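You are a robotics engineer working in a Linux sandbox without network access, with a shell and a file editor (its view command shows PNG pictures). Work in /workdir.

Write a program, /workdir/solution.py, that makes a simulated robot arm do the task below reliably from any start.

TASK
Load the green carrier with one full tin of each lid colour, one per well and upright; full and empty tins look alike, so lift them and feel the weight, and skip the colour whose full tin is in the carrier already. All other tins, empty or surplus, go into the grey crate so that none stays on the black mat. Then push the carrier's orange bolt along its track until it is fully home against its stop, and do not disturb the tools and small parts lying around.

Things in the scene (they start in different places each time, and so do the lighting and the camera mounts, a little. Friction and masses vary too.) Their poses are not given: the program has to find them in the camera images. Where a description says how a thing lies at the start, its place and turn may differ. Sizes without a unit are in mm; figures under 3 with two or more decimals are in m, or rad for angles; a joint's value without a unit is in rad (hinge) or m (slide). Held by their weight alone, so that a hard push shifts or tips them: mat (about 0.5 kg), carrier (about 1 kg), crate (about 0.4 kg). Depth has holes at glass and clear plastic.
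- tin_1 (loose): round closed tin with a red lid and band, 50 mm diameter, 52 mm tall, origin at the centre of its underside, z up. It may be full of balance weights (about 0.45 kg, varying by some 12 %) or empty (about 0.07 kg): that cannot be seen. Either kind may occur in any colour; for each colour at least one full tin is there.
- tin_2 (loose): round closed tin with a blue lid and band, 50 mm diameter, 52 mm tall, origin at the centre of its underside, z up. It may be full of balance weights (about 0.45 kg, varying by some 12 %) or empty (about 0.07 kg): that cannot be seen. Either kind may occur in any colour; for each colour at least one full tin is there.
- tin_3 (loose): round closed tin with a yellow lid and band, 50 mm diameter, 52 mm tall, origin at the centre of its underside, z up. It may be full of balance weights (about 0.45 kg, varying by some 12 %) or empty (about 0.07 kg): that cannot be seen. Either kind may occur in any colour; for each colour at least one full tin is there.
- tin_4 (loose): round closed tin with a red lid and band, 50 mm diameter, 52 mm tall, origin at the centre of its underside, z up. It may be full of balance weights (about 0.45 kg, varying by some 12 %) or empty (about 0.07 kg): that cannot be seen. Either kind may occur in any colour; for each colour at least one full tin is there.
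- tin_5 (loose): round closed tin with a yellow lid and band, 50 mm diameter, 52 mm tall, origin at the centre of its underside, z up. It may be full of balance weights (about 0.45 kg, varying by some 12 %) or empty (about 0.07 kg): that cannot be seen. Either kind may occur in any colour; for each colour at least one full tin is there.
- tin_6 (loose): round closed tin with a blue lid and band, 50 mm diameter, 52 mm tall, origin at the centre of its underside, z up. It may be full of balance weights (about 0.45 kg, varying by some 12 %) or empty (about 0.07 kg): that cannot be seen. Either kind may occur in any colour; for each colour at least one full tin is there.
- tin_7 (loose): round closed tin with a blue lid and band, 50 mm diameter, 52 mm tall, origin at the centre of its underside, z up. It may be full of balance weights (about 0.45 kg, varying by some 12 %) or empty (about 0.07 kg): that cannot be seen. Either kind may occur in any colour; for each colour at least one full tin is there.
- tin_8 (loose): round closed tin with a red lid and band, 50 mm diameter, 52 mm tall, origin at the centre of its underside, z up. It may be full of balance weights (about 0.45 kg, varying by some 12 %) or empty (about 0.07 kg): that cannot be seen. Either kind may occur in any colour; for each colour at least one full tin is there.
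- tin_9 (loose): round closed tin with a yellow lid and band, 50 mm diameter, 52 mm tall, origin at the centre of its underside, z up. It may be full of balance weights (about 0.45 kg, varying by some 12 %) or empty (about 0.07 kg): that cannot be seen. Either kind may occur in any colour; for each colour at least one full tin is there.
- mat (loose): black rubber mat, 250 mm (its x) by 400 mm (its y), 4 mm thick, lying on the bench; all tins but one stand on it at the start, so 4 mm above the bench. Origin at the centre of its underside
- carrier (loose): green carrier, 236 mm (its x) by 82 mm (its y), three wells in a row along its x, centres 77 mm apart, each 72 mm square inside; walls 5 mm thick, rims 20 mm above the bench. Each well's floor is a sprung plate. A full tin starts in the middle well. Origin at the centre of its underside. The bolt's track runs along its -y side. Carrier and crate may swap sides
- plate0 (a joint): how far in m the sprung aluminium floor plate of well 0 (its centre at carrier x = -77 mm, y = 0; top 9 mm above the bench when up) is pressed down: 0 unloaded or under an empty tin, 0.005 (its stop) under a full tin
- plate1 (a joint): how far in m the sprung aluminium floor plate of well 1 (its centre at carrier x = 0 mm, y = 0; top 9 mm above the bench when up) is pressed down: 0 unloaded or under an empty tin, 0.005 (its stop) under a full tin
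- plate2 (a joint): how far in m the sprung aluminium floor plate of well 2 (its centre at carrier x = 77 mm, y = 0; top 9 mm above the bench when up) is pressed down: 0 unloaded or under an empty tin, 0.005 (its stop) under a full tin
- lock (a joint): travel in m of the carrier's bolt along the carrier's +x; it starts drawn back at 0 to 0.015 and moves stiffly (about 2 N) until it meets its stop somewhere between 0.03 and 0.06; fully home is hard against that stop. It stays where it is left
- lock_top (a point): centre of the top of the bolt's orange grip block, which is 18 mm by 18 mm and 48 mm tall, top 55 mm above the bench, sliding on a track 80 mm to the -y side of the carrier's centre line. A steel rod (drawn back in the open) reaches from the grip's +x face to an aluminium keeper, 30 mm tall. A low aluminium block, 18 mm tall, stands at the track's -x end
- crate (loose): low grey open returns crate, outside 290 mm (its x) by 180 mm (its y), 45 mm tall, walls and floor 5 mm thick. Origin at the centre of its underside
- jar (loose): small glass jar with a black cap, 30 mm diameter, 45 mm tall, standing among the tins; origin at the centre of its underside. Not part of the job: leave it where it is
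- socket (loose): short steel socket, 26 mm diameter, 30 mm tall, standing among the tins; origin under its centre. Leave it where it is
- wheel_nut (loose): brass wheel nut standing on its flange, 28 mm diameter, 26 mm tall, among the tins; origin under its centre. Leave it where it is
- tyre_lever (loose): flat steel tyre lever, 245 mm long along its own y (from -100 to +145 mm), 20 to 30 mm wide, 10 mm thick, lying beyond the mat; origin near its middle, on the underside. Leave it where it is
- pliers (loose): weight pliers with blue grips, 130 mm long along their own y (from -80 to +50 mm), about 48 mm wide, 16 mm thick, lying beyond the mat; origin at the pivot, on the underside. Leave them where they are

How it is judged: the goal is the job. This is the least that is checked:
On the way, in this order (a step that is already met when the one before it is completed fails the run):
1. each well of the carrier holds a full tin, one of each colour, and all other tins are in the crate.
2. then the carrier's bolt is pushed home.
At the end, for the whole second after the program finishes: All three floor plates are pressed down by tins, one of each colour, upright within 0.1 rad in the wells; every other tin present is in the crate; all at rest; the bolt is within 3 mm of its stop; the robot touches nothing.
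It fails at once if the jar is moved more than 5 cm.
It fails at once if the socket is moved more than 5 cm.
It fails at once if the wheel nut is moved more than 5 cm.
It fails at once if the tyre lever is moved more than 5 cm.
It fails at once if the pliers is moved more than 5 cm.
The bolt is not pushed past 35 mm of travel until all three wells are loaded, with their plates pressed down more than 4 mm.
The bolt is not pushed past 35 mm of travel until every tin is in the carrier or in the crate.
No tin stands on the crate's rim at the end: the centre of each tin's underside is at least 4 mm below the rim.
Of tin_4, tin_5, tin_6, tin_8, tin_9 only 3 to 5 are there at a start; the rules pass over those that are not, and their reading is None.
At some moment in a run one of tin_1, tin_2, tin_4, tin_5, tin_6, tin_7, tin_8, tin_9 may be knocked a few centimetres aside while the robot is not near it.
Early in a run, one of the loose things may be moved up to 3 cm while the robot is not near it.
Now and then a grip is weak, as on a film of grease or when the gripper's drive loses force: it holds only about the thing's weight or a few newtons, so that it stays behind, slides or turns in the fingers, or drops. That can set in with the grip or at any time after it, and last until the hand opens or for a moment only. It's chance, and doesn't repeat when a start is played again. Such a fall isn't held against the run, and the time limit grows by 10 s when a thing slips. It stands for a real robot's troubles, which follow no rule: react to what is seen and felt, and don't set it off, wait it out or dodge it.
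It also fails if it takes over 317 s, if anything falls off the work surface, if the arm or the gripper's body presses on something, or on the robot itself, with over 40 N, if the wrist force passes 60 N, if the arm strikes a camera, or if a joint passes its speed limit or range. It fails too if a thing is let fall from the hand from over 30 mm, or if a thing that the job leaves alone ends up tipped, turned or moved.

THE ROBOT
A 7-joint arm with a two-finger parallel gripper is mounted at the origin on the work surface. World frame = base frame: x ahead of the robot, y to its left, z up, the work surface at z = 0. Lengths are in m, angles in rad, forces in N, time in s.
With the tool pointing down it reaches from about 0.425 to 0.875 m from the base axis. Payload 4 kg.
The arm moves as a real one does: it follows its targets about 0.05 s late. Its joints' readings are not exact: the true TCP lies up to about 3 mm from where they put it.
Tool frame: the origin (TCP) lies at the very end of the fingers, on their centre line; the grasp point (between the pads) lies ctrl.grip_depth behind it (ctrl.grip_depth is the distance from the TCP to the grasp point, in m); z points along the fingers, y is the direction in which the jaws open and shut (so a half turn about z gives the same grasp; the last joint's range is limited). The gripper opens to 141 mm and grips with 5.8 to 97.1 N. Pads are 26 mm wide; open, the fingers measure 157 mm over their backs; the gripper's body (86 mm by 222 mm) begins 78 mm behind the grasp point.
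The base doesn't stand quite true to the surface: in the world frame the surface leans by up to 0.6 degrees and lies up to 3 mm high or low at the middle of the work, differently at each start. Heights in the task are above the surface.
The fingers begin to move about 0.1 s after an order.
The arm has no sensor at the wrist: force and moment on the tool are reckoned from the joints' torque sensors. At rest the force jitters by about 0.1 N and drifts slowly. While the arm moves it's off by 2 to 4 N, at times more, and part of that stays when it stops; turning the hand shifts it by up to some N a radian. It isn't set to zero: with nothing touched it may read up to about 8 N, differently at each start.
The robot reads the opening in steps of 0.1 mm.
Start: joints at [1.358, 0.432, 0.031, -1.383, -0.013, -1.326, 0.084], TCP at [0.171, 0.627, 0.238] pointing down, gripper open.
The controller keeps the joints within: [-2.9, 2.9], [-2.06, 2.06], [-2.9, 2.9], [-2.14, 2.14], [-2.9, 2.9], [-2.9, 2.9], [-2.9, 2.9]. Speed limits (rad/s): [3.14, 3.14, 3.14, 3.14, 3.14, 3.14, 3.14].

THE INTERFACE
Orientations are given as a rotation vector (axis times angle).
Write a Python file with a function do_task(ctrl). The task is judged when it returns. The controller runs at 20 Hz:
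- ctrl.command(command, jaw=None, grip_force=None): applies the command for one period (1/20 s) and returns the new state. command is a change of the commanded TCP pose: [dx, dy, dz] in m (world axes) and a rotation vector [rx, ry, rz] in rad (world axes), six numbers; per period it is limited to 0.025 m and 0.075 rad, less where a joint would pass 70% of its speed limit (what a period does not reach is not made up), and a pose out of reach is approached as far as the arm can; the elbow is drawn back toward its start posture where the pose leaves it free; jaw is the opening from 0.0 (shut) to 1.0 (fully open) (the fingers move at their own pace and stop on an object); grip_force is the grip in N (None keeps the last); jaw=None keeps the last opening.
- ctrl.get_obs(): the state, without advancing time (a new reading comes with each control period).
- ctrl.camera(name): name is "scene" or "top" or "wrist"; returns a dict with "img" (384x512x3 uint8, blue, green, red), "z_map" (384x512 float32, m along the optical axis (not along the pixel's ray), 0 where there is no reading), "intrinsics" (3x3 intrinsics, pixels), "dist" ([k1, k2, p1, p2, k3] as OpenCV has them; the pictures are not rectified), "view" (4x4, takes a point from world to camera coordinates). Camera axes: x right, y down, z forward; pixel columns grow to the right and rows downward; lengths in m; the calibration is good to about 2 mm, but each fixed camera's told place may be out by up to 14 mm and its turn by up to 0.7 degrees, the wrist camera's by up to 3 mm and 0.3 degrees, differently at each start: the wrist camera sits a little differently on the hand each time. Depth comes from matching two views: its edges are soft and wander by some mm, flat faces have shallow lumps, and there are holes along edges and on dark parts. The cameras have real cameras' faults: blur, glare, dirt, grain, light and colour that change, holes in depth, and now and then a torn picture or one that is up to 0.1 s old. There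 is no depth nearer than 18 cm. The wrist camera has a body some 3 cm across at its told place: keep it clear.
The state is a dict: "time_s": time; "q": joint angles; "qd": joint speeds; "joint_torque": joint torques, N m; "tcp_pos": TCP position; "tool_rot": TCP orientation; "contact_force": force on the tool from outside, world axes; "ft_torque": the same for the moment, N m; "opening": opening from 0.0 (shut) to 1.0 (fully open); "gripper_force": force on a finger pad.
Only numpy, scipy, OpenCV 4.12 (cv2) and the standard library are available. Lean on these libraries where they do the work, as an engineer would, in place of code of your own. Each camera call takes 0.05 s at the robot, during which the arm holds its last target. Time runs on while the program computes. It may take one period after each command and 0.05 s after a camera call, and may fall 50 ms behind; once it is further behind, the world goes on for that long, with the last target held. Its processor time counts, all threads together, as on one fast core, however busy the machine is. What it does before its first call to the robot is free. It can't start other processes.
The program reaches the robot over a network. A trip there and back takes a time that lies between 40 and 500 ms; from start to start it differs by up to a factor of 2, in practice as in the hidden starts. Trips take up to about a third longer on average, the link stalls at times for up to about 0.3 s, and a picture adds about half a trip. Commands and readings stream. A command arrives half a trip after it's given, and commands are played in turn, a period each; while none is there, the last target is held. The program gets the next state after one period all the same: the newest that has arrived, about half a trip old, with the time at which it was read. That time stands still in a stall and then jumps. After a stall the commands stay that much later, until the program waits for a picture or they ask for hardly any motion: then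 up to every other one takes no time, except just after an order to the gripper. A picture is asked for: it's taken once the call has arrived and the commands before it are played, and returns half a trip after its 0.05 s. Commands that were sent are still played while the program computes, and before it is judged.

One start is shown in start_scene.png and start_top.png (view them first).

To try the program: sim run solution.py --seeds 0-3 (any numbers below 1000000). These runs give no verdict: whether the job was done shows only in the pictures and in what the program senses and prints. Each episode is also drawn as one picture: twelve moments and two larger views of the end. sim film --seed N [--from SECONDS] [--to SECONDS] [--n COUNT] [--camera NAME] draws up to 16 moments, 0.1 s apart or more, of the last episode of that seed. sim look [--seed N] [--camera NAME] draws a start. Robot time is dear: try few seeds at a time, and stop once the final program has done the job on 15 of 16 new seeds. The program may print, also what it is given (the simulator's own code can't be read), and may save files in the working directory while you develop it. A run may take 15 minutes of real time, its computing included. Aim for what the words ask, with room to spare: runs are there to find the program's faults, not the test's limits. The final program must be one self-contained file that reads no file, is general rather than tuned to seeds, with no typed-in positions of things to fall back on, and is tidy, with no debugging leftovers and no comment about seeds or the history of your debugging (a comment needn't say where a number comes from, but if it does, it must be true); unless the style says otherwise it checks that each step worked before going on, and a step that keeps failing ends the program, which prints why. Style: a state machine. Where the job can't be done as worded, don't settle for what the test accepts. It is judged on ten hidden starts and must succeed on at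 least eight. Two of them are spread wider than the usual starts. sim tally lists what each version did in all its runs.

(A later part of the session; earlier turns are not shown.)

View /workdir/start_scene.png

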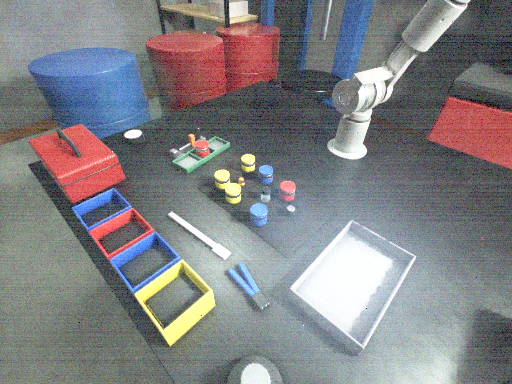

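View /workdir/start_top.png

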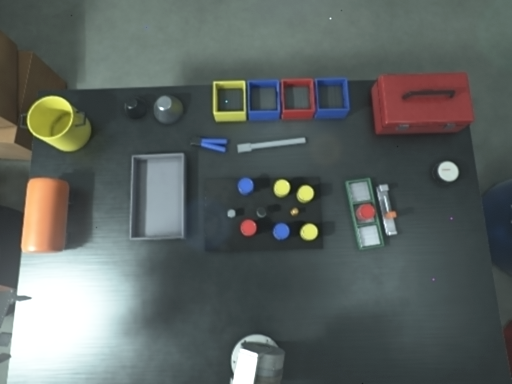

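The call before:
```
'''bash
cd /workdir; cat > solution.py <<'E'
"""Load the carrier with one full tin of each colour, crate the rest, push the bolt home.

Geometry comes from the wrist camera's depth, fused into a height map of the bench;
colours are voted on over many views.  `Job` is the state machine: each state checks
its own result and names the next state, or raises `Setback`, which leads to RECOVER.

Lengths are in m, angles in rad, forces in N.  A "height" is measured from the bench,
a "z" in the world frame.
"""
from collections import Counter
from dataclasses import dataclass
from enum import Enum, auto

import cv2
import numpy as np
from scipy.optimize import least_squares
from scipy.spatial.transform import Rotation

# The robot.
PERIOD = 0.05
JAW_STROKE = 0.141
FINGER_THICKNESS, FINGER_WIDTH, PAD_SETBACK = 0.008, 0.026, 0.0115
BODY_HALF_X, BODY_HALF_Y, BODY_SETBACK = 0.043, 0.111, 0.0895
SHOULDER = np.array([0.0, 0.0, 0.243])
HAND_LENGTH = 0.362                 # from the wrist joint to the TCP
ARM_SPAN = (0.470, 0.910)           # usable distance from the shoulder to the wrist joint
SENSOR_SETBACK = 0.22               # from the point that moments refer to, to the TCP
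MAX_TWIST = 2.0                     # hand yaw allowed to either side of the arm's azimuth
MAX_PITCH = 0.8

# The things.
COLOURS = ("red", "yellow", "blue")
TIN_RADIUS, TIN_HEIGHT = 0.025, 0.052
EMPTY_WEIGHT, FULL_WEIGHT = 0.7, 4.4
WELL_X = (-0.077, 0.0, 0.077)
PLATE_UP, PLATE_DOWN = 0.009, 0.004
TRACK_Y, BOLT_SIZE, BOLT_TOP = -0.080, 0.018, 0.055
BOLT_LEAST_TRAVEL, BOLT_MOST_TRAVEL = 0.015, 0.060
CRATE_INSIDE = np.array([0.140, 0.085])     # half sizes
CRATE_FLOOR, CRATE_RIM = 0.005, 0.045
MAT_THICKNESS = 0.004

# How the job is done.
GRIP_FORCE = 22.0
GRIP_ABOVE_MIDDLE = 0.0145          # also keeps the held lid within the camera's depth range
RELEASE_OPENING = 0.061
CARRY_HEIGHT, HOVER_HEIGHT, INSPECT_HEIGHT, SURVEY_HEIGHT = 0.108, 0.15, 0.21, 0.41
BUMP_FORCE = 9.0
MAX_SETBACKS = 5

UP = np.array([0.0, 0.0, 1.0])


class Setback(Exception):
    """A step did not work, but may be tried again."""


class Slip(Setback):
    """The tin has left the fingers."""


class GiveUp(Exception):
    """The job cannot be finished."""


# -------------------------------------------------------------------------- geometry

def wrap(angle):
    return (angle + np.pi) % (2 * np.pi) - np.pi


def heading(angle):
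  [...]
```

            self.go(radius * heading(angle), SURVEY_HEIGHT, angle / 3)
            views.append(self.look())
        return np.vstack([view.points for view in views])

    def wide_sweep(self):
        return np.vstack([self.sweep(0.42, (1.0, 0.5, 0.0, -0.5, -1.0)),
                          self.sweep(0.66, (0.6, 0.0, -0.6))])

    def inspect(self, box):
        """Look at the carrier or the crate from above, and bring its pose up to date."""
        self.arm.set_jaws(JAW_STROKE)
        yaw = outward_yaw(box.yaw, box.xy)
        height = INSPECT_HEIGHT + (0.05 if box is self.crate else 0.0)
        for shift in (0.045, 0.01, 0.07):
            self.go(box.xy - shift * heading(yaw), height, yaw)
            view = self.look()
            if box.locate(view.points, 0.15):
                self.up_to_date.add(box)
                return view
        raise Setback(f"the {box.name} is not where it was")

    def well(self, k):
        return self.carrier.to_world((WELL_X[k], 0.0))

    def seated(self, view, k):
        """Whether a tin stands upright in well k and holds its plate down; None if not seen."""
        tin = measure_tin(view, self.well(k))
        if tin is None:
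            return None
        # The lid's recessed middle reads about a millimetre low.
        underside = tin.centre[2] - TIN_HEIGHT / 2 + 0.001
        self.say(f"  well {k}: {self.bench.colour_at(self.well(k))} underside {underside*1000:.1f} tilt {tin.tilt:.3f} at {np.round(self.carrier.to_local(tin.centre)*1000,1)}")  # DEV
        return bool(underside < (PLATE_UP + PLATE_DOWN) / 2 and tin.tilt < 0.07
                    and gap(tin.centre, self.well(k)) < 0.02)

    def inspect_wells(self):
        """Strike off the wells whose tins are not seen to be seated, in a second look either."""
        view = self.inspect(self.carrier)
        for k in range(3):
            if self.wells[k] and not self.seated(view, k):
                yaw = outward_yaw(self.carrier.yaw, self.carrier.xy)
                self.go(self.well(k) - 0.03 * heading(yaw), HOVER_HEIGHT + 0.02, yaw)
                if not self.seated(self.look(), k):
                    self.wells[k] = None
        return view

    def in_crate(self, blob):
        inside = np.all(np.abs(self.crate.to_local(blob.xy)) < CRATE_INSIDE - 0.017)
        if not inside or blob.top > CRATE_FLOOR + TIN_HEIGHT + 0.005:
            return False
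        return not (self.slips and blob.level and self.bench.shows_bare_metal(blob.xy, blob.top))

    def sort_blobs(self):
        """The tins on the map that still need handling, and those in the crate."""
        ignored = [self.well(k) for k in range(3) if self.wells[k]] + self.not_tins
        loose, crated = [], []
        for blob in self.bench.blobs():
            if blob.top > 0.08 or all(gap(blob.xy, xy) > 0.025 for xy in ignored):
                (crated if self.in_crate(blob) else loose).append(blob)
        return loose, crated

    def wanted(self, colour):
        return colour not in self.wells

    # ---- states: finding the next tin

    def survey(self):
        if not self.bench.samples:
            overview = View(self.ctrl.camera("top"), self.bench)
            self.bench.add_clutter(overview)
            self.bench.add_colours(overview)
        self.carrier.xy = self.crate.xy = None
        points = self.sweep()
        if self.setbacks[State.SURVEY]:
            points = np.vstack([points, self.wide_sweep()])
        for box in (self.carrier, self.crate):
            if not box.locate(points, 0.25):
                raise Setback(f"cannot find the {box.name}")
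        # The walls look the same from both ends; the bolt's rod and keeper tell -y from +y.
        top, track = Bench.raster(points), np.arange(-0.08, 0.08, 0.002)
        fittings = [np.mean(np.abs(top[Bench.cells(self.carrier.to_world([(x, y) for x in track]))]
                                   - 0.025) < 0.011) for y in (TRACK_Y, -TRACK_Y)]
        if fittings[1] > fittings[0]:
            self.carrier.yaw = wrap(self.carrier.yaw + np.pi)
        self.say(f"  carrier {self.carrier.xy} {self.carrier.yaw:.3f} {self.carrier.score:.2f} {np.round(fittings,2)} crate {self.crate.xy} {self.crate.yaw:.3f} {self.crate.score:.2f}")  # DEV
        if not self.seated(self.inspect(self.carrier), 1):
            raise Setback("cannot make out the tin in the middle well")
        self.wells[1] = self.bench.colour_at(self.well(1))
        if not self.wells[1]:
            raise Setback("cannot tell the colour of the tin in the middle well")
        loose, crated = self.sort_blobs()
        self.tin_count = 1 + len(loose) + len(crated)
        colours = ", ".join(self.bench.colour_at(b.xy) or "?" for b in loose)
        self.say(f"{self.wells[1]} is loaded already; to sort: {colours}")
        return State.CHOOSE

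    def choose(self):
        """Stacked tins go first, toppled and awkward ones last; work away from the crate."""
        loose, crated = self.sort_blobs()
        if loose:
            self.target = min(loose, key=lambda b: (
                sum(gap(b.xy, xy) < 0.02 for xy in self.put_off),
                b.top < 0.08, not b.level, gap(b.xy, self.crate.xy)))
            # A tin may only seem out of place because its box has been shifted.
            if self.carrier not in self.up_to_date and self.carrier.covers(self.target.xy, 0.02):
                self.inspect_wells()
                return State.CHOOSE
            if self.crate not in self.up_to_date and self.crate.covers(self.target.xy, 0.01):
                self.inspect(self.crate)
                return State.CHOOSE
            return State.MEASURE
        if State.AUDIT not in self.up_to_date:
            return State.AUDIT
        missing = [colour for colour in COLOURS if self.wanted(colour)]
        if not missing:
            return State.PUSH_BOLT
        # Every colour has a full tin, so this one fell into the crate or was misjudged.
        suspects = [b for b in crated if self.bench.colour_at(b.xy) in (missing[0], None)]
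        if self.reweighed[missing[0]] >= 2 * len(suspects):
            raise GiveUp(f"no full {missing[0]} tin was found")
        self.reweighed[missing[0]] += 1
        self.target = max(suspects, key=self.suspicion)
        return State.MEASURE

    def suspicion(self, blob):
        """Highest for crated tins never weighed, lowest for those weighed last."""
        ranks = [rank for rank, (xy, _) in enumerate(self.crated) if gap(xy, blob.xy) < 0.02]
        return self.crated[ranks[-1]][1] - 0.5 * ranks[-1] if ranks else FULL_WEIGHT

    def measure(self):
        xy = self.target.xy
        self.arm.set_jaws(0.09)
        yaw = azimuth(xy) / 2
        for attempt in range(4):
            height = max(HOVER_HEIGHT, self.target.top + 0.085) + 0.015 * attempt
            self.go(xy - 0.015 * heading(yaw), height, yaw)
            view = self.look()
            near = [b.xy for b in self.bench.blobs() if gap(b.xy, xy) < 0.045]
            if not near:
                raise Setback("the tin is no longer there")
            seen = min(near, key=lambda spot: gap(spot, xy))
            moved, xy = gap(seen, xy) > 0.015, seen
            if not moved:
                self.tin, self.colour = measure_tin(view, xy), self.bench.colour_at(xy)
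                if self.tin and self.colour:
                    break
                yaw = azimuth(xy) + 0.8 * (-1) ** attempt
        else:
            self.not_tins.append(xy)
            raise Setback(f"the thing at {np.round(xy, 2)} does not look like a tin")
        if self.lid_is_down(self.tin):
            self.tin.axis = -self.tin.axis
        obstacles = Obstacles(self.bench, self.crate, without=self.tin)
        self.grip = plan_grasp(self.tin, obstacles, self.wanted(self.colour), self.arm.yaw)
        if self.grip is None:
            self.put_off.append(xy)
            raise Setback("there is no room for the fingers")
        self.say(f"  tin {self.colour} {np.round(self.tin.centre*1000,1)} tilt {self.tin.tilt:.3f} axis {np.round(self.tin.axis,2)} grasp yaw {self.grip.yaw:.2f} pitch {self.grip.pitch:.2f} set {self.grip.set_pitch:.2f} {self.grip.upright} open {self.grip.opening} room {obstacles.hand_room(self.grip.tcp,self.grip.yaw,self.grip.pitch,self.grip.opening)*1000:.1f}")  # DEV
        return State.GRASP

    def lid_is_down(self, tin):
        """The lid is coloured; the other end and the wall next to it are bare metal."""
        if tin.tilt < 0.8:
            top = tin.centre[2] + TIN_HEIGHT / 2 * tin.axis[2]
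            face = tin.centre + TIN_HEIGHT / 2 * tin.axis
            return self.slips > 0 and self.bench.shows_bare_metal(face, top)
        points, pixels = self.bench.seen_at(tin.centre, 0.04)
        along, _ = tin.coordinates(points)
        on_tin = np.abs(tin.distance(points)) < 0.003
        strength = colour_votes(pixels).sum(axis=1)
        self.say("  profile " + " ".join(f"{strength[on_tin & (np.abs(along - a) < .002)].mean():.2f}" for a in np.arange(-.026, .027, .004)))  # DEV
        ends = [strength[on_tin & (side * along > 0.019)] for side in (1, -1)]
        upper, lower = (end.sum() / (len(end) + 1) for end in ends)
        return lower > upper

    # ---- states: handling a tin

    def grasp(self):
        arm, grip, tin = self.arm, self.grip, self.tin
        z = self.bench.z(grip.tcp, grip.tcp[2])
        arm.set_jaws(grip.opening)
        arm.move(at_height(grip.tcp, z + 0.085), grip.yaw, grip.pitch)
        if not arm.settle():
            self.put_off.append(tin.centre)
            raise Setback("the arm cannot get above the tin")
        mark = len(arm.readings)
        if arm.lower(z, speed=0.09) > 0.004:
            self.put_off.append(tin.centre)
            raise Setback("the fingers met something on the way down")
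        self.tare, self.weight = arm.sinking_force(mark), None
        self.up_to_date.clear()
        arm.set_jaws(0.0)
        arm.wait_for_jaws()
        if abs(arm.opening - 2 * TIN_RADIUS) > 0.006:
            arm.set_jaws(grip.opening)
            arm.wait_for_jaws()
            raise Setback("the fingers did not close on a tin")
        arm.holding = True
        to_hand = arm.rot.inv()
        self.held = Tin(to_hand.apply(tin.centre - grip.tcp), to_hand.apply(tin.axis))
        arm.move_to_z(max(self.bench.z(grip.tcp, CARRY_HEIGHT), z + 0.07), speed=0.1)
        arm.settle()
        self.bench.erase(tin.centre, TIN_RADIUS + (0.004 if tin.tilt < 0.08 else 0.01))
        if abs(grip.set_pitch) > 0.45:
            return State.PARK
        if not self.wanted(self.colour):
            return State.DISCARD
        return State.WEIGH if grip.upright else State.PARK

    def weigh(self):
        """Compare the force on a downward stroke with that on the way down empty-handed.

        The force error depends on the direction of motion and freezes at a stop, hence
        the like strokes.  An unclear result is improved by more of them.
        """
        arm, top, mark = self.arm, self.arm.pos[2], len(self.arm.readings)
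        middle = (EMPTY_WEIGHT + FULL_WEIGHT) / 2
        for _ in range(3):
            arm.move_to_z(top - 0.045, speed=0.07)
            arm.move_to_z(top, speed=0.15)
            self.weight = self.tare - arm.sinking_force(mark)
            if abs(self.weight - middle) > 0.9:
                break
        full = self.weight > middle
        self.say(f"{self.colour} tin weighs {self.weight:.1f} N: {'full' if full else 'empty'}")
        return State.LOAD if full else State.DISCARD

    def carry(self, xy, yaw):
        """Take the tin to above xy, look, and update its pose in the fingers."""
        arm = self.arm
        obstacles = Obstacles(self.bench, self.crate)
        fragile = (obstacles.height > 0.009).astype(np.uint8)
        for blob in self.bench.blobs():
            Bench.paint_disc(fragile, blob.xy, TIN_RADIUS + 0.008, 0)
        cells = np.nonzero(fragile)
        spots = Bench.place(cells)
        fragile[cells] = ~(self.crate.covers(spots, 0.012) | self.carrier.covers(spots, (0.012, 0.065)))
        route = obstacles.route(arm.pos[:2], xy, (arm.yaw, yaw),
                                (arm.pitch, self.grip.set_pitch), fragile > 0)
        arm.move(at_height(xy, self.bench.z(xy, CARRY_HEIGHT)), yaw, self.grip.set_pitch,
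                 via=route, speed=0.24)
        view = self.look()
        points = view.in_hand[np.abs(view.in_hand[:, 1]) < 0.018]
        if len(points) > 300:
            starts = [Tin(self.held.centre + slide * arm.rot.inv().apply(-UP), self.held.axis)
                      for slide in (0.0, 0.012)]
            tin, share = max((fit_cylinder(points, start) for start in starts), key=lambda fit: fit[1])
            self.say(f"  held {np.round(tin.centre*1000,1)} {np.round(tin.axis,3)} share {share:.2f} n {len(points)} expected {np.round(self.held.centre*1000,1)} {np.round(self.held.axis,3)}")  # DEV
            if share > 0.75:
                self.held = Tin(tin.centre * (1, 0, 1), tin.axis)
        return view

    def set_down(self, xy, yaw, floor, tolerance):
        """Put the held tin on a floor at xy, let go and rise clear."""
        arm, pitch = self.arm, self.grip.set_pitch
        if self.grip.upright:
            turned = np.arctan2(self.held.axis[0], -self.held.axis[2])
            pitch = np.clip(-turned, min(pitch, -0.45), max(pitch, 0.45))
        rot = hand_rotation(yaw, pitch)
        tin = Tin(rot.apply(self.held.centre), rot.apply(self.held.axis))
        tcp = xy - tin.centre[:2]
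        z = self.bench.z(xy, floor + tin.half_height - tin.centre[2] + 0.0005)
        if gap(tcp, arm.pos) > 0.002 or abs(yaw - arm.yaw) + abs(pitch - arm.pitch) > 0.025:
            arm.move(at_height(tcp, arm.pos[2]), yaw, pitch)
        short = arm.lower(z, speed=0.06)
        self.say(f"  set down short {short*1000:.1f} pitch {pitch:.2f}")  # DEV
        if short > tolerance:
            raise Setback("the tin met something on its way down")
        arm.holding = False
        arm.set_jaws(RELEASE_OPENING)
        arm.wait_for_jaws()
        arm.move_to_z(z + 0.07, speed=0.2)

    def load(self):
        blobs = self.bench.blobs()
        free = [k for k in range(3)
                if not self.wells[k] and all(gap(b.xy, self.well(k)) > 0.055 for b in blobs)]
        if not free:
            return State.PARK
        k = min(free, key=lambda k: gap(self.well(k)))
        yaw = outward_yaw(self.carrier.yaw, self.carrier.xy)
        view = self.carry(self.well(k) - 0.015 * heading(yaw), yaw)
        before = np.r_[self.carrier.xy, self.carrier.yaw]  # DEV
        self.carrier.locate(view.points, 0.08)
        self.say(f"  carrier shift {np.round((np.r_[self.carrier.xy, self.carrier.yaw]-before)*1000,1)} score {self.carrier.score:.2f}")  # DEV
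        self.set_down(self.well(k), outward_yaw(self.carrier.yaw, self.carrier.xy), PLATE_DOWN, 0.011)
        self.wells[k] = self.colour
        self.inspect_wells()
        if not self.wells[k]:
            raise Setback(f"the {self.colour} tin does not sit on a pressed plate")
        self.say(f"{self.colour} is loaded in well {k}")
        return State.CHOOSE

    def crate_spot(self):
        """A free place in the crate and the hand's yaw for it; the far side fills first."""
        obstacles, pitch = Obstacles(self.bench, self.crate), self.grip.set_pitch
        local = np.array([(x, y) for x in np.arange(-0.105, 0.106, 0.0075)
                          for y in np.arange(-0.05, 0.051, 0.01)])
        spots = self.crate.to_world(local)
        girth = TIN_RADIUS if self.grip.upright else np.hypot(TIN_RADIUS, TIN_HEIGHT / 2) - 0.004
        tin_room = obstacles.room(at_height(spots, 0.0)) - girth
        rows = [(x, y) for x in (-0.09, 0.0, 0.09) for y in (-0.04, 0.04)]
        disorder = gap(local[:, None], rows).min(axis=1)
        liking = 0.01 * gap(spots, self.carrier.xy) + 0.005 * gap(spots) - 0.15 * disorder
        options = []
        for turn in np.radians([0, 45, -45, 90]):
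            yaw = outward_yaw(self.crate.yaw + turn, self.crate.xy)
            middles = at_height(spots, CRATE_FLOOR + TIN_HEIGHT / 2)
            tcp = middles - hand_rotation(yaw, pitch).apply(self.held.centre)
            room = np.minimum(tin_room, obstacles.hand_room(tcp, yaw, pitch, RELEASE_OPENING) + 0.004)
            room = np.where(reachable(tcp, yaw, pitch), room, -1.0)
            score = np.minimum(room, 0.009) + liking - 0.001 * abs(turn)
            k = score.argmax()
            options.append((score[k], room[k], spots[k], yaw))
        _, room, xy, yaw = max(options, key=lambda option: option[0])
        if room < 0.004:
            raise Setback("there is no room in the crate")
        return xy, yaw

    def discard(self):
        view = self.carry(*self.crate_spot())
        before = np.r_[self.crate.xy, self.crate.yaw]  # DEV
        self.crate.locate(view.points, 0.1)
        self.say(f"  crate shift {np.round((np.r_[self.crate.xy, self.crate.yaw]-before)*1000,1)} score {self.crate.score:.2f}")  # DEV
        xy, yaw = self.crate_spot()
        self.set_down(xy, yaw, CRATE_FLOOR, 0.025)
        if self.weight is not None:
            self.crated.append((xy, self.weight))
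        self.inspect(self.crate)
        if not any(gap(b.xy, xy) < 0.05 for b in self.sort_blobs()[1]):
            raise Setback("the tin is not seen in the crate")
        self.say(f"{self.colour} tin is in the crate")
        self.say(f"  at {np.round(self.crate.to_local(xy)*1000)}")  # DEV
        return State.CHOOSE

    def parking_spot(self):
        """The nearest even, empty place that leaves room to take the tin up again."""
        arm, floor = self.arm, self.bench.floor
        obstacles = Obstacles(self.bench, self.crate)
        level = cv2.medianBlur(np.nan_to_num(floor), 5)
        steps = cv2.morphologyEx(level, cv2.MORPH_GRADIENT, np.ones((3, 3))) > 0
        even = Bench.distance_to(steps | np.isnan(self.bench.height) | (obstacles.height > 0.008))
        spots = np.array([r * heading(a) for r in np.arange(0.47, 0.75, 0.02)
                          for a in np.arange(-1.0, 1.0, 0.035)])
        spots = spots[(even[Bench.cells(spots)] > 0.04) & ~self.crate.covers(spots, 0.0)]
        middles = at_height(spots, TIN_HEIGHT / 2)
        pitches = [self.grip.set_pitch] + ([0.0] if self.grip.upright else [MAX_PITCH, -MAX_PITCH])
        options = []
        for yaw in arm.yaw + np.radians(np.arange(-150, 151, 15)):
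            good = np.ones(len(spots), bool)
            for pitch in pitches:
                tcp = middles + hand_rotation(yaw, pitch).apply(PAD_SETBACK * UP)
                good &= reachable(tcp, yaw, pitch) & (obstacles.hand_room(tcp, yaw, pitch, 0.074) > 0.01)
            for t in np.linspace(0.1, 0.9, 5):
                good &= reachable(at_height(arm.pos[:2] + t * (spots - arm.pos[:2]), CARRY_HEIGHT),
                                  arm.yaw + t * (yaw - arm.yaw), arm.pitch + t * (pitches[0] - arm.pitch))
            options += [(gap(xy, arm.pos) + 0.08 * abs(yaw - arm.yaw), xy, yaw) for xy in spots[good]]
        if not options:
            raise GiveUp("there is no free place to put the tin down")
        _, xy, yaw = min(options, key=lambda option: option[0])
        return xy, yaw, level[Bench.cells(xy)]

    def park(self):
        xy, yaw, floor = self.parking_spot()
        self.carry(xy, yaw)
        self.set_down(xy, yaw, floor, 0.025)
        self.say(f"{self.colour} tin is put down {'upright' if self.grip.upright else 'lying'}")
        self.look_around(xy)
        return State.CHOOSE

    def look_around(self, xy):
        yaw = azimuth(xy) / 2
        self.arm.set_jaws(JAW_STROKE)
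        self.go(xy[:2] - 0.05 * heading(yaw), SURVEY_HEIGHT - 0.08, yaw)
        self.look()

    def recover(self):
        """Get the hand clear and see how things lie now."""
        arm = self.arm
        height = CARRY_HEIGHT if arm.holding else HOVER_HEIGHT
        arm.move_to_z(max(arm.pos[2], self.bench.z(arm.pos, height)), speed=0.15)
        arm.come_to_rest()
        if arm.holding:
            first_time = self.setbacks[self.failed_state] == 1
            return self.failed_state if first_time else State.PARK
        self.look_around(arm.pos)
        return State.CHOOSE

    # ---- states: finishing

    def audit(self):
        """The bolt is only pushed when every tin is accounted for."""
        self.not_tins = []
        for search in (self.sweep, self.wide_sweep):
            search()
            loose, crated = self.sort_blobs()
            found = len(loose) + len(crated) + sum(colour is not None for colour in self.wells)
            if loose or found >= self.tin_count:
                break
        else:
            if self.slips:
                raise GiveUp(f"only {found} of {self.tin_count} tins can be found")
        self.say(f"wells: {self.wells}; {len(crated)} tins in the crate, {len(loose)} loose")
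        self.up_to_date.add(State.AUDIT)
        return State.CHOOSE

    def find_bolt(self, view):
        """The bolt's grip block in the carrier's frame."""
        local = self.carrier.to_local(view.points[np.abs(view.points[:, 2] - BOLT_TOP) < 0.005])
        local = local[(np.abs(local[:, 1] - TRACK_Y) < 0.014) & (np.abs(local[:, 0]) < 0.12)]
        if len(local) < 40:
            raise Setback("cannot see the bolt")
        local = local[gap(local, np.median(local, axis=0)) < BOLT_SIZE]
        return np.percentile(local, [4, 96], axis=0).mean(axis=0)

    def drive_bolt(self):
        """Push from just behind the bolt until it is hard against its stop.

        The carrier gives way under little more force than the bolt takes.  So a rise in
        force only hints at the stop; the proof is that a further short push meets a firm
        force or is seen to move the carrier.
        """
        arm = self.arm
        # Sloping down, the fingers' friction presses the carrier on rather than lifting it.
        forward = np.r_[heading(self.carrier.yaw), 0.0]
        course = forward + (self.bench.plane[:2] @ forward[:2] - 0.03) * UP
        origin, zero = arm.pos, arm.gauge(arm.readings[-4:], -forward).mean()

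        def force():
            return np.median(arm.gauge(arm.readings[-3:], -forward)) - zero

        def push(distance, limit):
            """Returns whether the force reached the limit on the way."""
            for _ in range(round(distance / 0.0004)):
                arm.step(arm.pos + 0.0004 * course)
                if force() > limit:
                    return True
            return False

        def carrier_shift():
            before = self.carrier.to_world((0.0, TRACK_Y))
            arm.settle()
            if not self.carrier.locate(View(self.ctrl.camera("wrist"), self.bench, arm).points, 0.08):
                raise Setback("lost sight of the carrier")
            shift = (self.carrier.to_world((0.0, TRACK_Y)) - before) @ forward[:2]
            self.say(f"  at {gap(arm.pos, origin)*1000:.1f} force {force():.2f} shift {shift*1000:.1f} score {self.carrier.score:.2f}")  # DEV
            return shift

        carrier_shift()
        push(0.018, 1.1)
        push(0.005, BUMP_FORCE)
        drag = np.median(arm.gauge(arm.readings[-6:], -forward)) - zero
        self.say(f"  drag {drag:.2f}")  # DEV
        suspect = carrier_shift() > 0.001
        while gap(arm.pos, origin) < BOLT_MOST_TRAVEL + 0.025:
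            if suspect and (push(0.0028, BUMP_FORCE) or carrier_shift() > 0.0014):
                return
            drag = max(drag, force()) if suspect else drag
            felt = push(0.008, drag + 0.8)
            suspect = carrier_shift() > 0.001 or felt
        raise Setback("the bolt's stop was not met")

    def push_bolt(self):
        arm = self.arm
        bolt = self.find_bolt(self.inspect_wells())
        if None in self.wells:
            return State.CHOOSE
        self.bolt_start = bolt[0] if self.bolt_start is None else self.bolt_start
        start = self.carrier.to_world(bolt - ((BOLT_SIZE + FINGER_WIDTH) / 2 + 0.009, 0))
        arm.set_jaws(0.002)
        self.go(start, CARRY_HEIGHT, outward_yaw(self.carrier.yaw, self.carrier.xy))
        arm.come_to_rest()
        if arm.lower(self.bench.z(start, 0.037), speed=0.08) > 0.004:
            raise Setback("the fingers met something behind the bolt")
        before = np.r_[self.carrier.xy, self.carrier.yaw]  # DEV
        try:
            self.drive_bolt()
        finally:
            arm.move(arm.pos - 0.006 * np.r_[heading(self.carrier.yaw), 0.0])
            arm.move_to_z(self.bench.z(start, CARRY_HEIGHT))
        travel = self.find_bolt(self.inspect_wells())[0] - self.bolt_start
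        self.say(f"  bolt from {bolt*1000} carrier shift {np.round((np.r_[self.carrier.xy, self.carrier.yaw]-before)*1000,1)}")  # DEV
        if None in self.wells:
            raise GiveUp("a tin was unseated while the bolt was pushed")
        if travel < BOLT_LEAST_TRAVEL - 0.003:
            raise Setback("the bolt has hardly moved")
        self.say(f"the bolt is home after {travel * 1000:.0f} mm")
        return State.DONE


def do_task(ctrl):
    job = Job(ctrl)
    try:
        job.run()
        job.say("done")
    except GiveUp as reason:
        job.say(f"stopped: {reason}")
E
cat > devtail.py <<'E'


import pickle as _pk, time as _tm, traceback as _tb
class _Rec:
    def __init__(s,c): s.c=c; s.log=[]; s.frames=[]; s.grip_depth=c.grip_depth; s.job=None
    def get_obs(s): return s.c.get_obs()
    def command(s,*a,**k):
        o=s.c.command(*a,**k); s.log.append(dict(o,cmd=s.job.arm.pos.copy(),hold=s.job.arm.holding,jaw=k.get('jaw'),yaw=s.job.arm.yaw)); return o
    def camera(s,n):
        f=s.c.camera(n); s.frames.append((n,len(s.log),s.log[-1] if s.log else None,f)); return f
def do_task(ctrl):
    r=_Rec(ctrl); job=Job(r); r.job=job
    try:
        (globals().get('_scenario') or Job.run)(job); job.say('done')
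    except GiveUp as e: job.say(f'stopped: {e}')
    except Exception: print(_tb.format_exc())
    name='data/r%d.pkl'%(_tm.time_ns()//1000%10**9); print('SAVED',name)
    fr=[(n,i,o,dict(f,img=f['img'][:384 if n!='wrist' else 280],z_map=(f['z_map'][:384 if n!='wrist' else 280]*1e4).astype('u2'))) for n,i,o,f in r.frames[-80:]]
    _pk.dump(dict(log=r.log,frames=fr,height=job.bench.height),open(name,'wb'))
E
cat > off.py <<'E'
import pickle,sys,time,numpy as np,cv2,types
from solution import *
np.set_printoptions(precision=4,suppress=True,linewidth=200)
def col(M,lo=-.005,hi=.07):
    im=cv2.applyColorMap(np.clip((np.nan_to_num(M)-lo)/(hi-lo)*255,0,255).astype('u1'),cv2.COLORMAP_TURBO); im[np.isnan(M)]=0; return im[::-1,::-1]
def load(s):
    d=pickle.load(open(f'data/s{s}.pkl','rb'))
    for n,i,o,f in d['frames']:
        if f['z_map'].dtype==np.uint16:
            k=384-len(f['img']); f['z_map']=np.pad(f['z_map'].astype('f4')/1e4,((0,k),(0,0))); f['img']=np.pad(f['img'],((0,k),(0,0),(0,0)))
    return d
def fake(o): return types.SimpleNamespace(obs=o,rot=Rotation.from_rotvec(o['tool_rot']),holding=o.get('hold',False),opening=o['opening']*.141)
E
cat > an.py <<'E'
from off import *
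d=pickle.load(open('data/p0.pkl','rb')); b=Bench(); b.add_colours(View(d['top'][0],b))
for o,c,_ in d['views']:
    v=View(c,b,fake(o)); b.add(v)
    print([(x.xy.round(2).tolist(),b.colour_at(x.xy),colour_votes(b.seen_at(x.xy,.029)[1]).sum(0).round().tolist(),bool(x.level)) for x in b.blobs()])
E
python3 an.py; rm data/s0.pkl; ./dev.sh "0 9"
```

```text
[([0.63, 0.11], 'yellow', [0.0, 604.0, 0.0], True), ([0.5, 0.28], 'red', [501.0, 0.0, 0.0], True), ([0.47, 0.08], 'blue', [0.0, 0.0, 732.0], True)]
[([0.62, 0.11], 'yellow', [0.0, 679.0, 0.0], True), ([0.6, -0.21], 'red', [822.0, 0.0, 0.0], True), ([0.63, -0.09], 'yellow', [0.0, 221.0, 0.0], True), ([0.5, 0.28], 'red', [554.0, 0.0, 0.0], True), ([0.59, -0.0], 'red', [1192.0, 0.0, 0.0], True), ([0.47, 0.08], 'blue', [0.0, 0.0, 1155.0], True)]
[([0.49, -0.22], 'blue', [0.0, 0.0, 748.0], True), ([0.6, -0.21], 'red', [1118.0, 0.0, 0.0], True), ([0.62, -0.09], 'yellow', [0.0, 270.0, 0.0], True), ([0.62, 0.11], 'yellow', [0.0, 679.0, 0.0], True), ([0.46, -0.03], 'blue', [0.0, 0.0, 1167.0], True), ([0.59, -0.01], 'red', [1292.0, 0.0, 0.0], True), ([0.48, -0.14], 'yellow', [0.0, 251.0, 0.0], True), ([0.5, 0.28], 'red', [554.0, 0.0, 0.0], True), ([0.47, 0.08], 'blue', [0.0, 0.0, 1155.0], True)]
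[([0.6, -0.21], 'red', [2416.0, 0.0, 0.0], True), ([0.62, 0.11], 'yellow', [0.0, 807.0, 0.0], True), ([0.49, -0.22], 'blue', [0.0, 0.0, 790.0], True), ([0.59, -0.01], 'red', [2126.0, 0.0, 0.0], True), ([0.63, -0.09], 'yellow', [0.0, 410.0, 0.0], True), ([0.46, -0.03], 'blue', [0.0, 0.0, 1167.0], True), ([0.48, -0.14], 'yellow', [0.0, 251.0, 0.0], True), ([0.47, 0.08], 'blue', [0.0, 0.0, 1186.0], True), ([0.5, 0.28], 'red', [597.0, 0.0, 0.0], True)]
seed 0: ran (183.28 s, 2.02 s of it while the program computed)
  peaks (forces smoothed over 0.04 s; joint_speed as a share of its limit): {'wrist_N': 7.6, 'joint_speed': 0.32}
  printed:
       9.8 s    carrier [0.50394034 0.27381892] -0.134 0.71 [0.56 0.  ] crate [ 0.4560497  -0.40072249] 0.064 0.74
      13.6 s    well 1: red underside 3.8 tilt 0.014 at [-4.8  1.6]
      13.6 s  red is loaded already; to sort: blue, red, blue, red, yellow, blue, yellow, yellow
      16.6 s    tin blue [ 488.1 -220.6   28.5] tilt 0.003 axis [-0.  0.  1.] grasp yaw -0.69 pitch 0.00 set 0.00 True open 0.074 room 22.4
      23.7 s  blue tin weighs 5.1 N: full
      26.6 s    held [0.2 0.3 2.8] [ 0.003  0.008 -1.   ] share 1.00 n 3463 expected [ 0. -0.  3.] [-0.003  0.002 -1.   ]
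      26.6 s    carrier shift [-0.2  0.5  1.4] score 0.42
      29.3 s    set down short 0.0 pitch -0.00
      31.9 s    well 0: blue underside 3.9 tilt 0.007 at [-77.6  -1.4]
      31.9 s    well 1: red underside 3.7 tilt 0.005 at [-5.1  2.1]
      31.9 s  blue is loaded in well 0
      34.9 s    tin red [ 597.2 -210.4   28.6] tilt 0.006 axis [-0.    0.01  1.  ] grasp yaw -0.21 pitch 0.00 set 0.00 True open 0.074 room 42.4
      41.6 s    held [0.1 0.1 2.5] [ 0.007  0.012 -1.   ] share 1.00 n 3482 expected [0.1 0.1 3. ] [-0.003 -0.005 -1.   ]
      41.6 s    crate shift [ 1.8 -2.2  3.7] score 0.27
      44.0 s    set down short 0.0 pitch -0.01
      46.7 s  red tin is in the crate
      46.7 s    at [ 91. -41.]
      48.6 s    tin yellow [ 480.6 -136.2   28.7] tilt 0.004 axis [-0. -0.  1.] grasp yaw -0.15 pitch 0.00 set 0.00 True open 0.074 room 35.6
      55.3 s  yellow tin weighs 4.2 N: full
      58.0 s    held [-0.  -0.1  2.8] [ 0.004  0.007 -1.   ] share 0.99 n 3511 expected [-0.  -0.1  3. ] [ 0.     0.004 -1.   ]
      58.0 s    carrier shift [ 0.3 -0.1  0.2] score 0.17
      60.5 s    set down short 0.0 pitch -0.00
      62.9 s    well 0: blue underside 3.8 tilt 0.008 at [-78.1  -1.8]
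      62.9 s    well 1: red underside 3.8 tilt 0.011 at [-5.2  2. ]
      62.9 s    well 2: yellow underside 3.7 tilt 0.005 at [79.7 -1.2]
      62.9 s  yellow is loaded in well 2
      65.7 s    tin yellow [624.  -92.2  28.7] tilt 0.008 axis [-0.01 -0.    1.  ] grasp yaw -0.41 pitch 0.00 set 0.00 True open 0.074 room 28.0
      73.5 s    held [ 0.1 -0.1  2. ] [ 0.004  0.015 -1.   ] share 1.00 n 3300 expected [ 0.1 -0.1  3. ] [-0.004  0.007 -1.   ]
      73.5 s    crate shift [ 0.1 -1.   1.1] score 0.45
      75.5 s    set down short 0.0 pitch -0.00
      77.8 s  yellow tin is in the crate
      77.8 s    at [  0. -41.]
      80.3 s    tin red [593.4  -5.9  28.8] tilt 0.002 axis [0. 0. 1.] grasp yaw -0.01 pitch 0.00 set 0.00 True open 0.074 room 31.6
      88.2 s    held [0.6 0.6 2.8] [ 0.005  0.009 -1.   ] share 0.98 n 3527 expected [-0.  0.  3.] [ 0.002 -0.    -1.   ]
      88.2 s    crate shift [ 1.3 -0.7  3. ] score 0.33
      90.2 s    set down short 0.0 pitch -0.00
      92.5 s  red tin is in the crate
      92.5 s    at [-89. -41.]
      95.1 s    tin blue [467.2  82.4  28.8] tilt 0.006 axis [-0.  0.  1.] grasp yaw 0.04 pitch 0.00 set 0.00 True open 0.074 room 42.8
     102.9 s    held [1.6 0.5 2.5] [ 0.002  0.014 -1.   ] share 0.99 n 3518 expected [0.1 0.1 3. ] [-0.004 -0.004 -1.   ]
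     102.9 s    crate shift [ 1.8  0.6 -1.9] score 0.26
     104.8 s    set down short 0.0 pitch -0.00
     107.5 s  blue tin is in the crate
     107.5 s    at [92. 40.]
     110.3 s    tin yellow [623.9 105.6  28.7] tilt 0.006 axis [-0.01  0.    1.  ] grasp yaw 0.04 pitch 0.00 set 0.00 True open 0.074 room 38.8
     117.5 s    held [0.8 0.8 3.3] [-0.001  0.008 -1.   ] share 0.99 n 3577 expected [0.1 0.  3. ] [-0.006 -0.002 -1.   ]
     117.5 s    crate shift [0.4 0.3 0.4] score 0.47
     119.5 s    set down short 0.0 pitch 0.00
     122.0 s  yellow tin is in the crate
     122.0 s    at [ 0. 40.]
     129.7 s  wells: ['blue', 'red', 'yellow']; 5 tins in the crate, 1 loose
     131.8 s    tin blue [315.   -2.   24.9] tilt 0.008 axis [-0.01 -0.    1.  ] grasp yaw -0.01 pitch 0.50 set 0.50 True open 0.074 room 173.8
     138.2 s    held [9.2 1.1 2.9] [-0.47   0.005 -0.882] share 1.00 n 3724 expected [ 7.1 -0.   1.2] [-0.487  0.002 -0.874]
     140.5 s    set down short 0.0 pitch 0.49
     141.7 s  blue tin is put down upright
     145.6 s    tin blue [469.1 -10.4  28.8] tilt 0.005 axis [-0.  0.  1.] grasp yaw -0.02 pitch 0.00 set 0.00 True open 0.074 room 42.8
     152.8 s    held [0.  0.1 3.1] [ 0.001  0.008 -1.   ] share 0.98 n 3519 expected [0.  0.1 3. ] [-0.001 -0.005 -1.   ]
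     152.8 s    crate shift [ 3.7  0.7 -0. ] score 0.35
     155.3 s    set down short 0.0 pitch -0.00
     157.7 s  blue tin is in the crate
     157.7 s    at [-86.  41.]
     165.6 s  wells: ['blue', 'red', 'yellow']; 6 tins in the crate, 0 loose
     167.4 s    well 0: blue underside 3.9 tilt 0.008 at [-77.8  -1.5]
     167.4 s    well 1: red underside 3.8 tilt 0.015 at [-4.5  1.8]
     167.4 s    well 2: yellow underside 3.8 tilt 0.004 at [80.1 -1.2]
     170.6 s    at 0.0 force 0.05 shift 0.4 score 0.42
     173.0 s    drag 1.99
     173.2 s    at 18.0 force 1.78 shift 0.0 score 0.40
     174.5 s    at 26.0 force 1.76 shift 0.0 score 0.41
     175.8 s    at 34.0 force 1.96 shift -0.0 score 0.46
     177.1 s    at 42.0 force 1.76 shift 0.2 score 0.43
     178.3 s    at 50.0 force 2.60 shift -0.6 score 0.38
     178.6 s    at 50.8 force 3.73 shift 0.5 score 0.37
     179.3 s    at 53.6 force 3.17 shift 3.3 score 0.37
     181.7 s    well 0: blue underside 3.8 tilt 0.008 at [-78.2  -1.3]
     181.7 s    well 1: red underside 3.8 tilt 0.010 at [-4.9  1.6]
     181.7 s    well 2: yellow underside 3.8 tilt 0.006 at [79.8 -1.7]
     181.7 s    bolt from [-27.35050048 -79.7205164 ] carrier shift [ 2.5 -0.2 21.7]
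     181.7 s  the bolt is home after 39 mm
     181.7 s  done
    SAVED data/r640218556.pkl
seed 0 drawn, picture: /workdir/pics/film_8_0.png
1 run
seed 9: ran (160.14 s, 1.62 s of it while the program computed)
  peaks (forces smoothed over 0.04 s; joint_speed as a share of its limit): {'wrist_N': 7.08, 'joint_speed': 0.33}
  printed:
      10.6 s    carrier [ 0.50235093 -0.3484603 ] 0.078 0.70 [0.55 0.  ] crate [0.48349448 0.40782258] 0.115 0.85
      12.5 s    well 1: blue underside 3.5 tilt 0.008 at [3.3 5.1]
      12.5 s  blue is loaded already; to sort: red, blue, red, yellow, yellow, red
      15.4 s    tin red [465.6 133.3  28.5] tilt 0.003 axis [-0. -0.  1.] grasp yaw 0.15 pitch 0.00 set 0.00 True open 0.074 room 39.6
      19.6 s  GRASP: the tin slipped out of the fingers
      23.4 s    tin red [466.  128.7  28.5] tilt 0.003 axis [-0.  0.  1.] grasp yaw 0.14 pitch 0.00 set 0.00 True open 0.074 room 40.4
      27.6 s  GRASP: the tin slipped out of the fingers
      31.2 s    tin red [463.6 127.5  28.5] tilt 0.008 axis [-0.01  0.01  1.  ] grasp yaw 0.14 pitch 0.00 set 0.00 True open 0.074 room 42.4
      38.0 s  red tin weighs 4.7 N: full
      41.2 s    held [0.2 0.2 3.2] [-0.003  0.004 -1.   ] share 0.99 n 3399 expected [0.1 0.1 3. ] [-0.005 -0.006 -1.   ]
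      41.2 s    carrier shift [-0.2  0.9  2.9] score 0.43
      43.6 s    set down short 0.0 pitch 0.00
      45.8 s    well 0: red underside 3.5 tilt 0.004 at [-78.   -0.7]
      45.8 s    well 1: blue underside 3.5 tilt 0.008 at [2.8 5.5]
      45.8 s  red is loaded in well 0
      48.9 s    tin yellow [609.1 135.8  28.5] tilt 0.002 axis [-0. -0.  1.] grasp yaw 0.09 pitch 0.00 set 0.00 True open 0.074 room 52.4
      55.5 s  yellow tin weighs 4.5 N: full
      58.3 s    held [1.1 0.6 3.3] [-0.     0.004 -1.   ] share 1.00 n 3366 expected [ 0. -0.  3.] [-0.001  0.001 -1.   ]
      58.3 s    carrier shift [ 0.5  0.4 -1.1] score 0.16
      60.8 s    set down short 0.0 pitch 0.00
      63.1 s    well 0: red underside 3.6 tilt 0.003 at [-78.1  -0.7]
      63.1 s    well 1: blue underside 3.5 tilt 0.002 at [3.4 5. ]
      63.1 s    well 2: yellow underside 3.5 tilt 0.010 at [76.3 -2.7]
      63.1 s  yellow is loaded in well 2
      65.3 s    tin yellow [443.1   5.2  28.6] tilt 0.004 axis [0. 0. 1.] grasp yaw 0.01 pitch 0.10 set 0.10 True open 0.074 room 58.4
      73.5 s    held [1.3 4.  3.3] [-0.087 -0.003 -0.996] share 0.99 n 3033 expected [1.4 0.  2.9] [-0.098 -0.003 -0.995]
      73.5 s    crate shift [-0.1  4.2 -1. ] score 0.29
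      75.9 s    set down short 0.0 pitch 0.09
      78.4 s  yellow tin is in the crate
      78.4 s    at [90. 41.]
      81.1 s    tin blue [603.8 -96.   28.7] tilt 0.004 axis [-0.  0.  1.] grasp yaw 0.76 pitch 0.00 set 0.00 True open 0.074 room 33.6
      89.8 s    held [ 2.4 -0.2  3.8] [ 0.005 -0.    -1.   ] share 0.99 n 3537 expected [0.  0.1 3. ] [-0.001 -0.004 -1.   ]
      89.8 s    crate shift [-2.3  1.8 -2. ] score 0.47
      92.6 s    set down short 0.0 pitch -0.00
      95.0 s  blue tin is in the crate
      95.0 s    at [ 88. -38.]
      97.9 s    tin red [ 581.4 -176.1   28.6] tilt 0.009 axis [-0.01  0.    1.  ] grasp yaw -0.16 pitch 0.00 set 0.00 True open 0.074 room 48.0
     105.7 s    held [0.5 1.6 3.5] [-0.007 -0.    -1.   ] share 0.99 n 3412 expected [0.1 0.  3. ] [-0.009 -0.002 -1.   ]
     105.7 s    crate shift [-2.   1.8 -2. ] score 0.46
     108.0 s    set down short 0.0 pitch 0.01
     110.3 s  red tin is in the crate
     110.3 s    at [-2. 42.]
     118.8 s  wells: ['red', 'blue', 'yellow']; 3 tins in the crate, 1 loose
     121.1 s    tin red [349.9 -75.7  24.6] tilt 0.003 axis [-0. -0.  1.] grasp yaw -0.21 pitch 0.30 set 0.30 True open 0.074 room 140.8
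     128.7 s    held [4.5 2.  3.4] [-0.284  0.    -0.959] share 1.00 n 3158 expected [ 4.3 -0.   2.3] [-0.298  0.002 -0.954]
     128.7 s    crate shift [-9.7 -2.2  5.5] score 0.29
     131.2 s    set down short 0.0 pitch 0.29
     133.7 s  red tin is in the crate
     133.7 s    at [-10. -41.]
     142.2 s  wells: ['red', 'blue', 'yellow']; 4 tins in the crate, 0 loose
     144.3 s    well 0: red underside 3.6 tilt 0.005 at [-78.1  -1.1]
     144.3 s    well 1: blue underside 3.6 tilt 0.001 at [3.3 5. ]
     144.3 s    well 2: yellow underside 3.5 tilt 0.004 at [76.1 -2.6]
     147.2 s    at 0.0 force 0.03 shift 0.5 score 0.43
     149.5 s    drag 1.43
     149.7 s    at 17.2 force 1.27 shift 0.2 score 0.44
     151.0 s    at 25.2 force 1.30 shift -0.8 score 0.45
     152.3 s    at 33.2 force 1.27 shift -0.0 score 0.49
     153.7 s    at 41.2 force 1.23 shift 0.4 score 0.44
     154.7 s    at 48.0 force 3.10 shift 0.1 score 0.41
     155.4 s    at 50.8 force 2.83 shift 4.2 score 0.38
     158.6 s    well 0: red underside 3.5 tilt 0.005 at [-78.1  -0.6]
     158.6 s    well 1: blue underside 3.5 tilt 0.002 at [3.8 5.5]
     158.6 s    well 2: yellow underside 3.5 tilt 0.006 at [76.4 -2.2]
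     158.6 s    bolt from [-25.88174124 -78.74535787] carrier shift [ 2.7 -0.3 25.7]
     158.6 s  the bolt is home after 38 mm
     158.6 s  done
    SAVED data/r652467589.pkl
seed 9 drawn, picture: /workdir/pics/film_7_9.png
1 run
```

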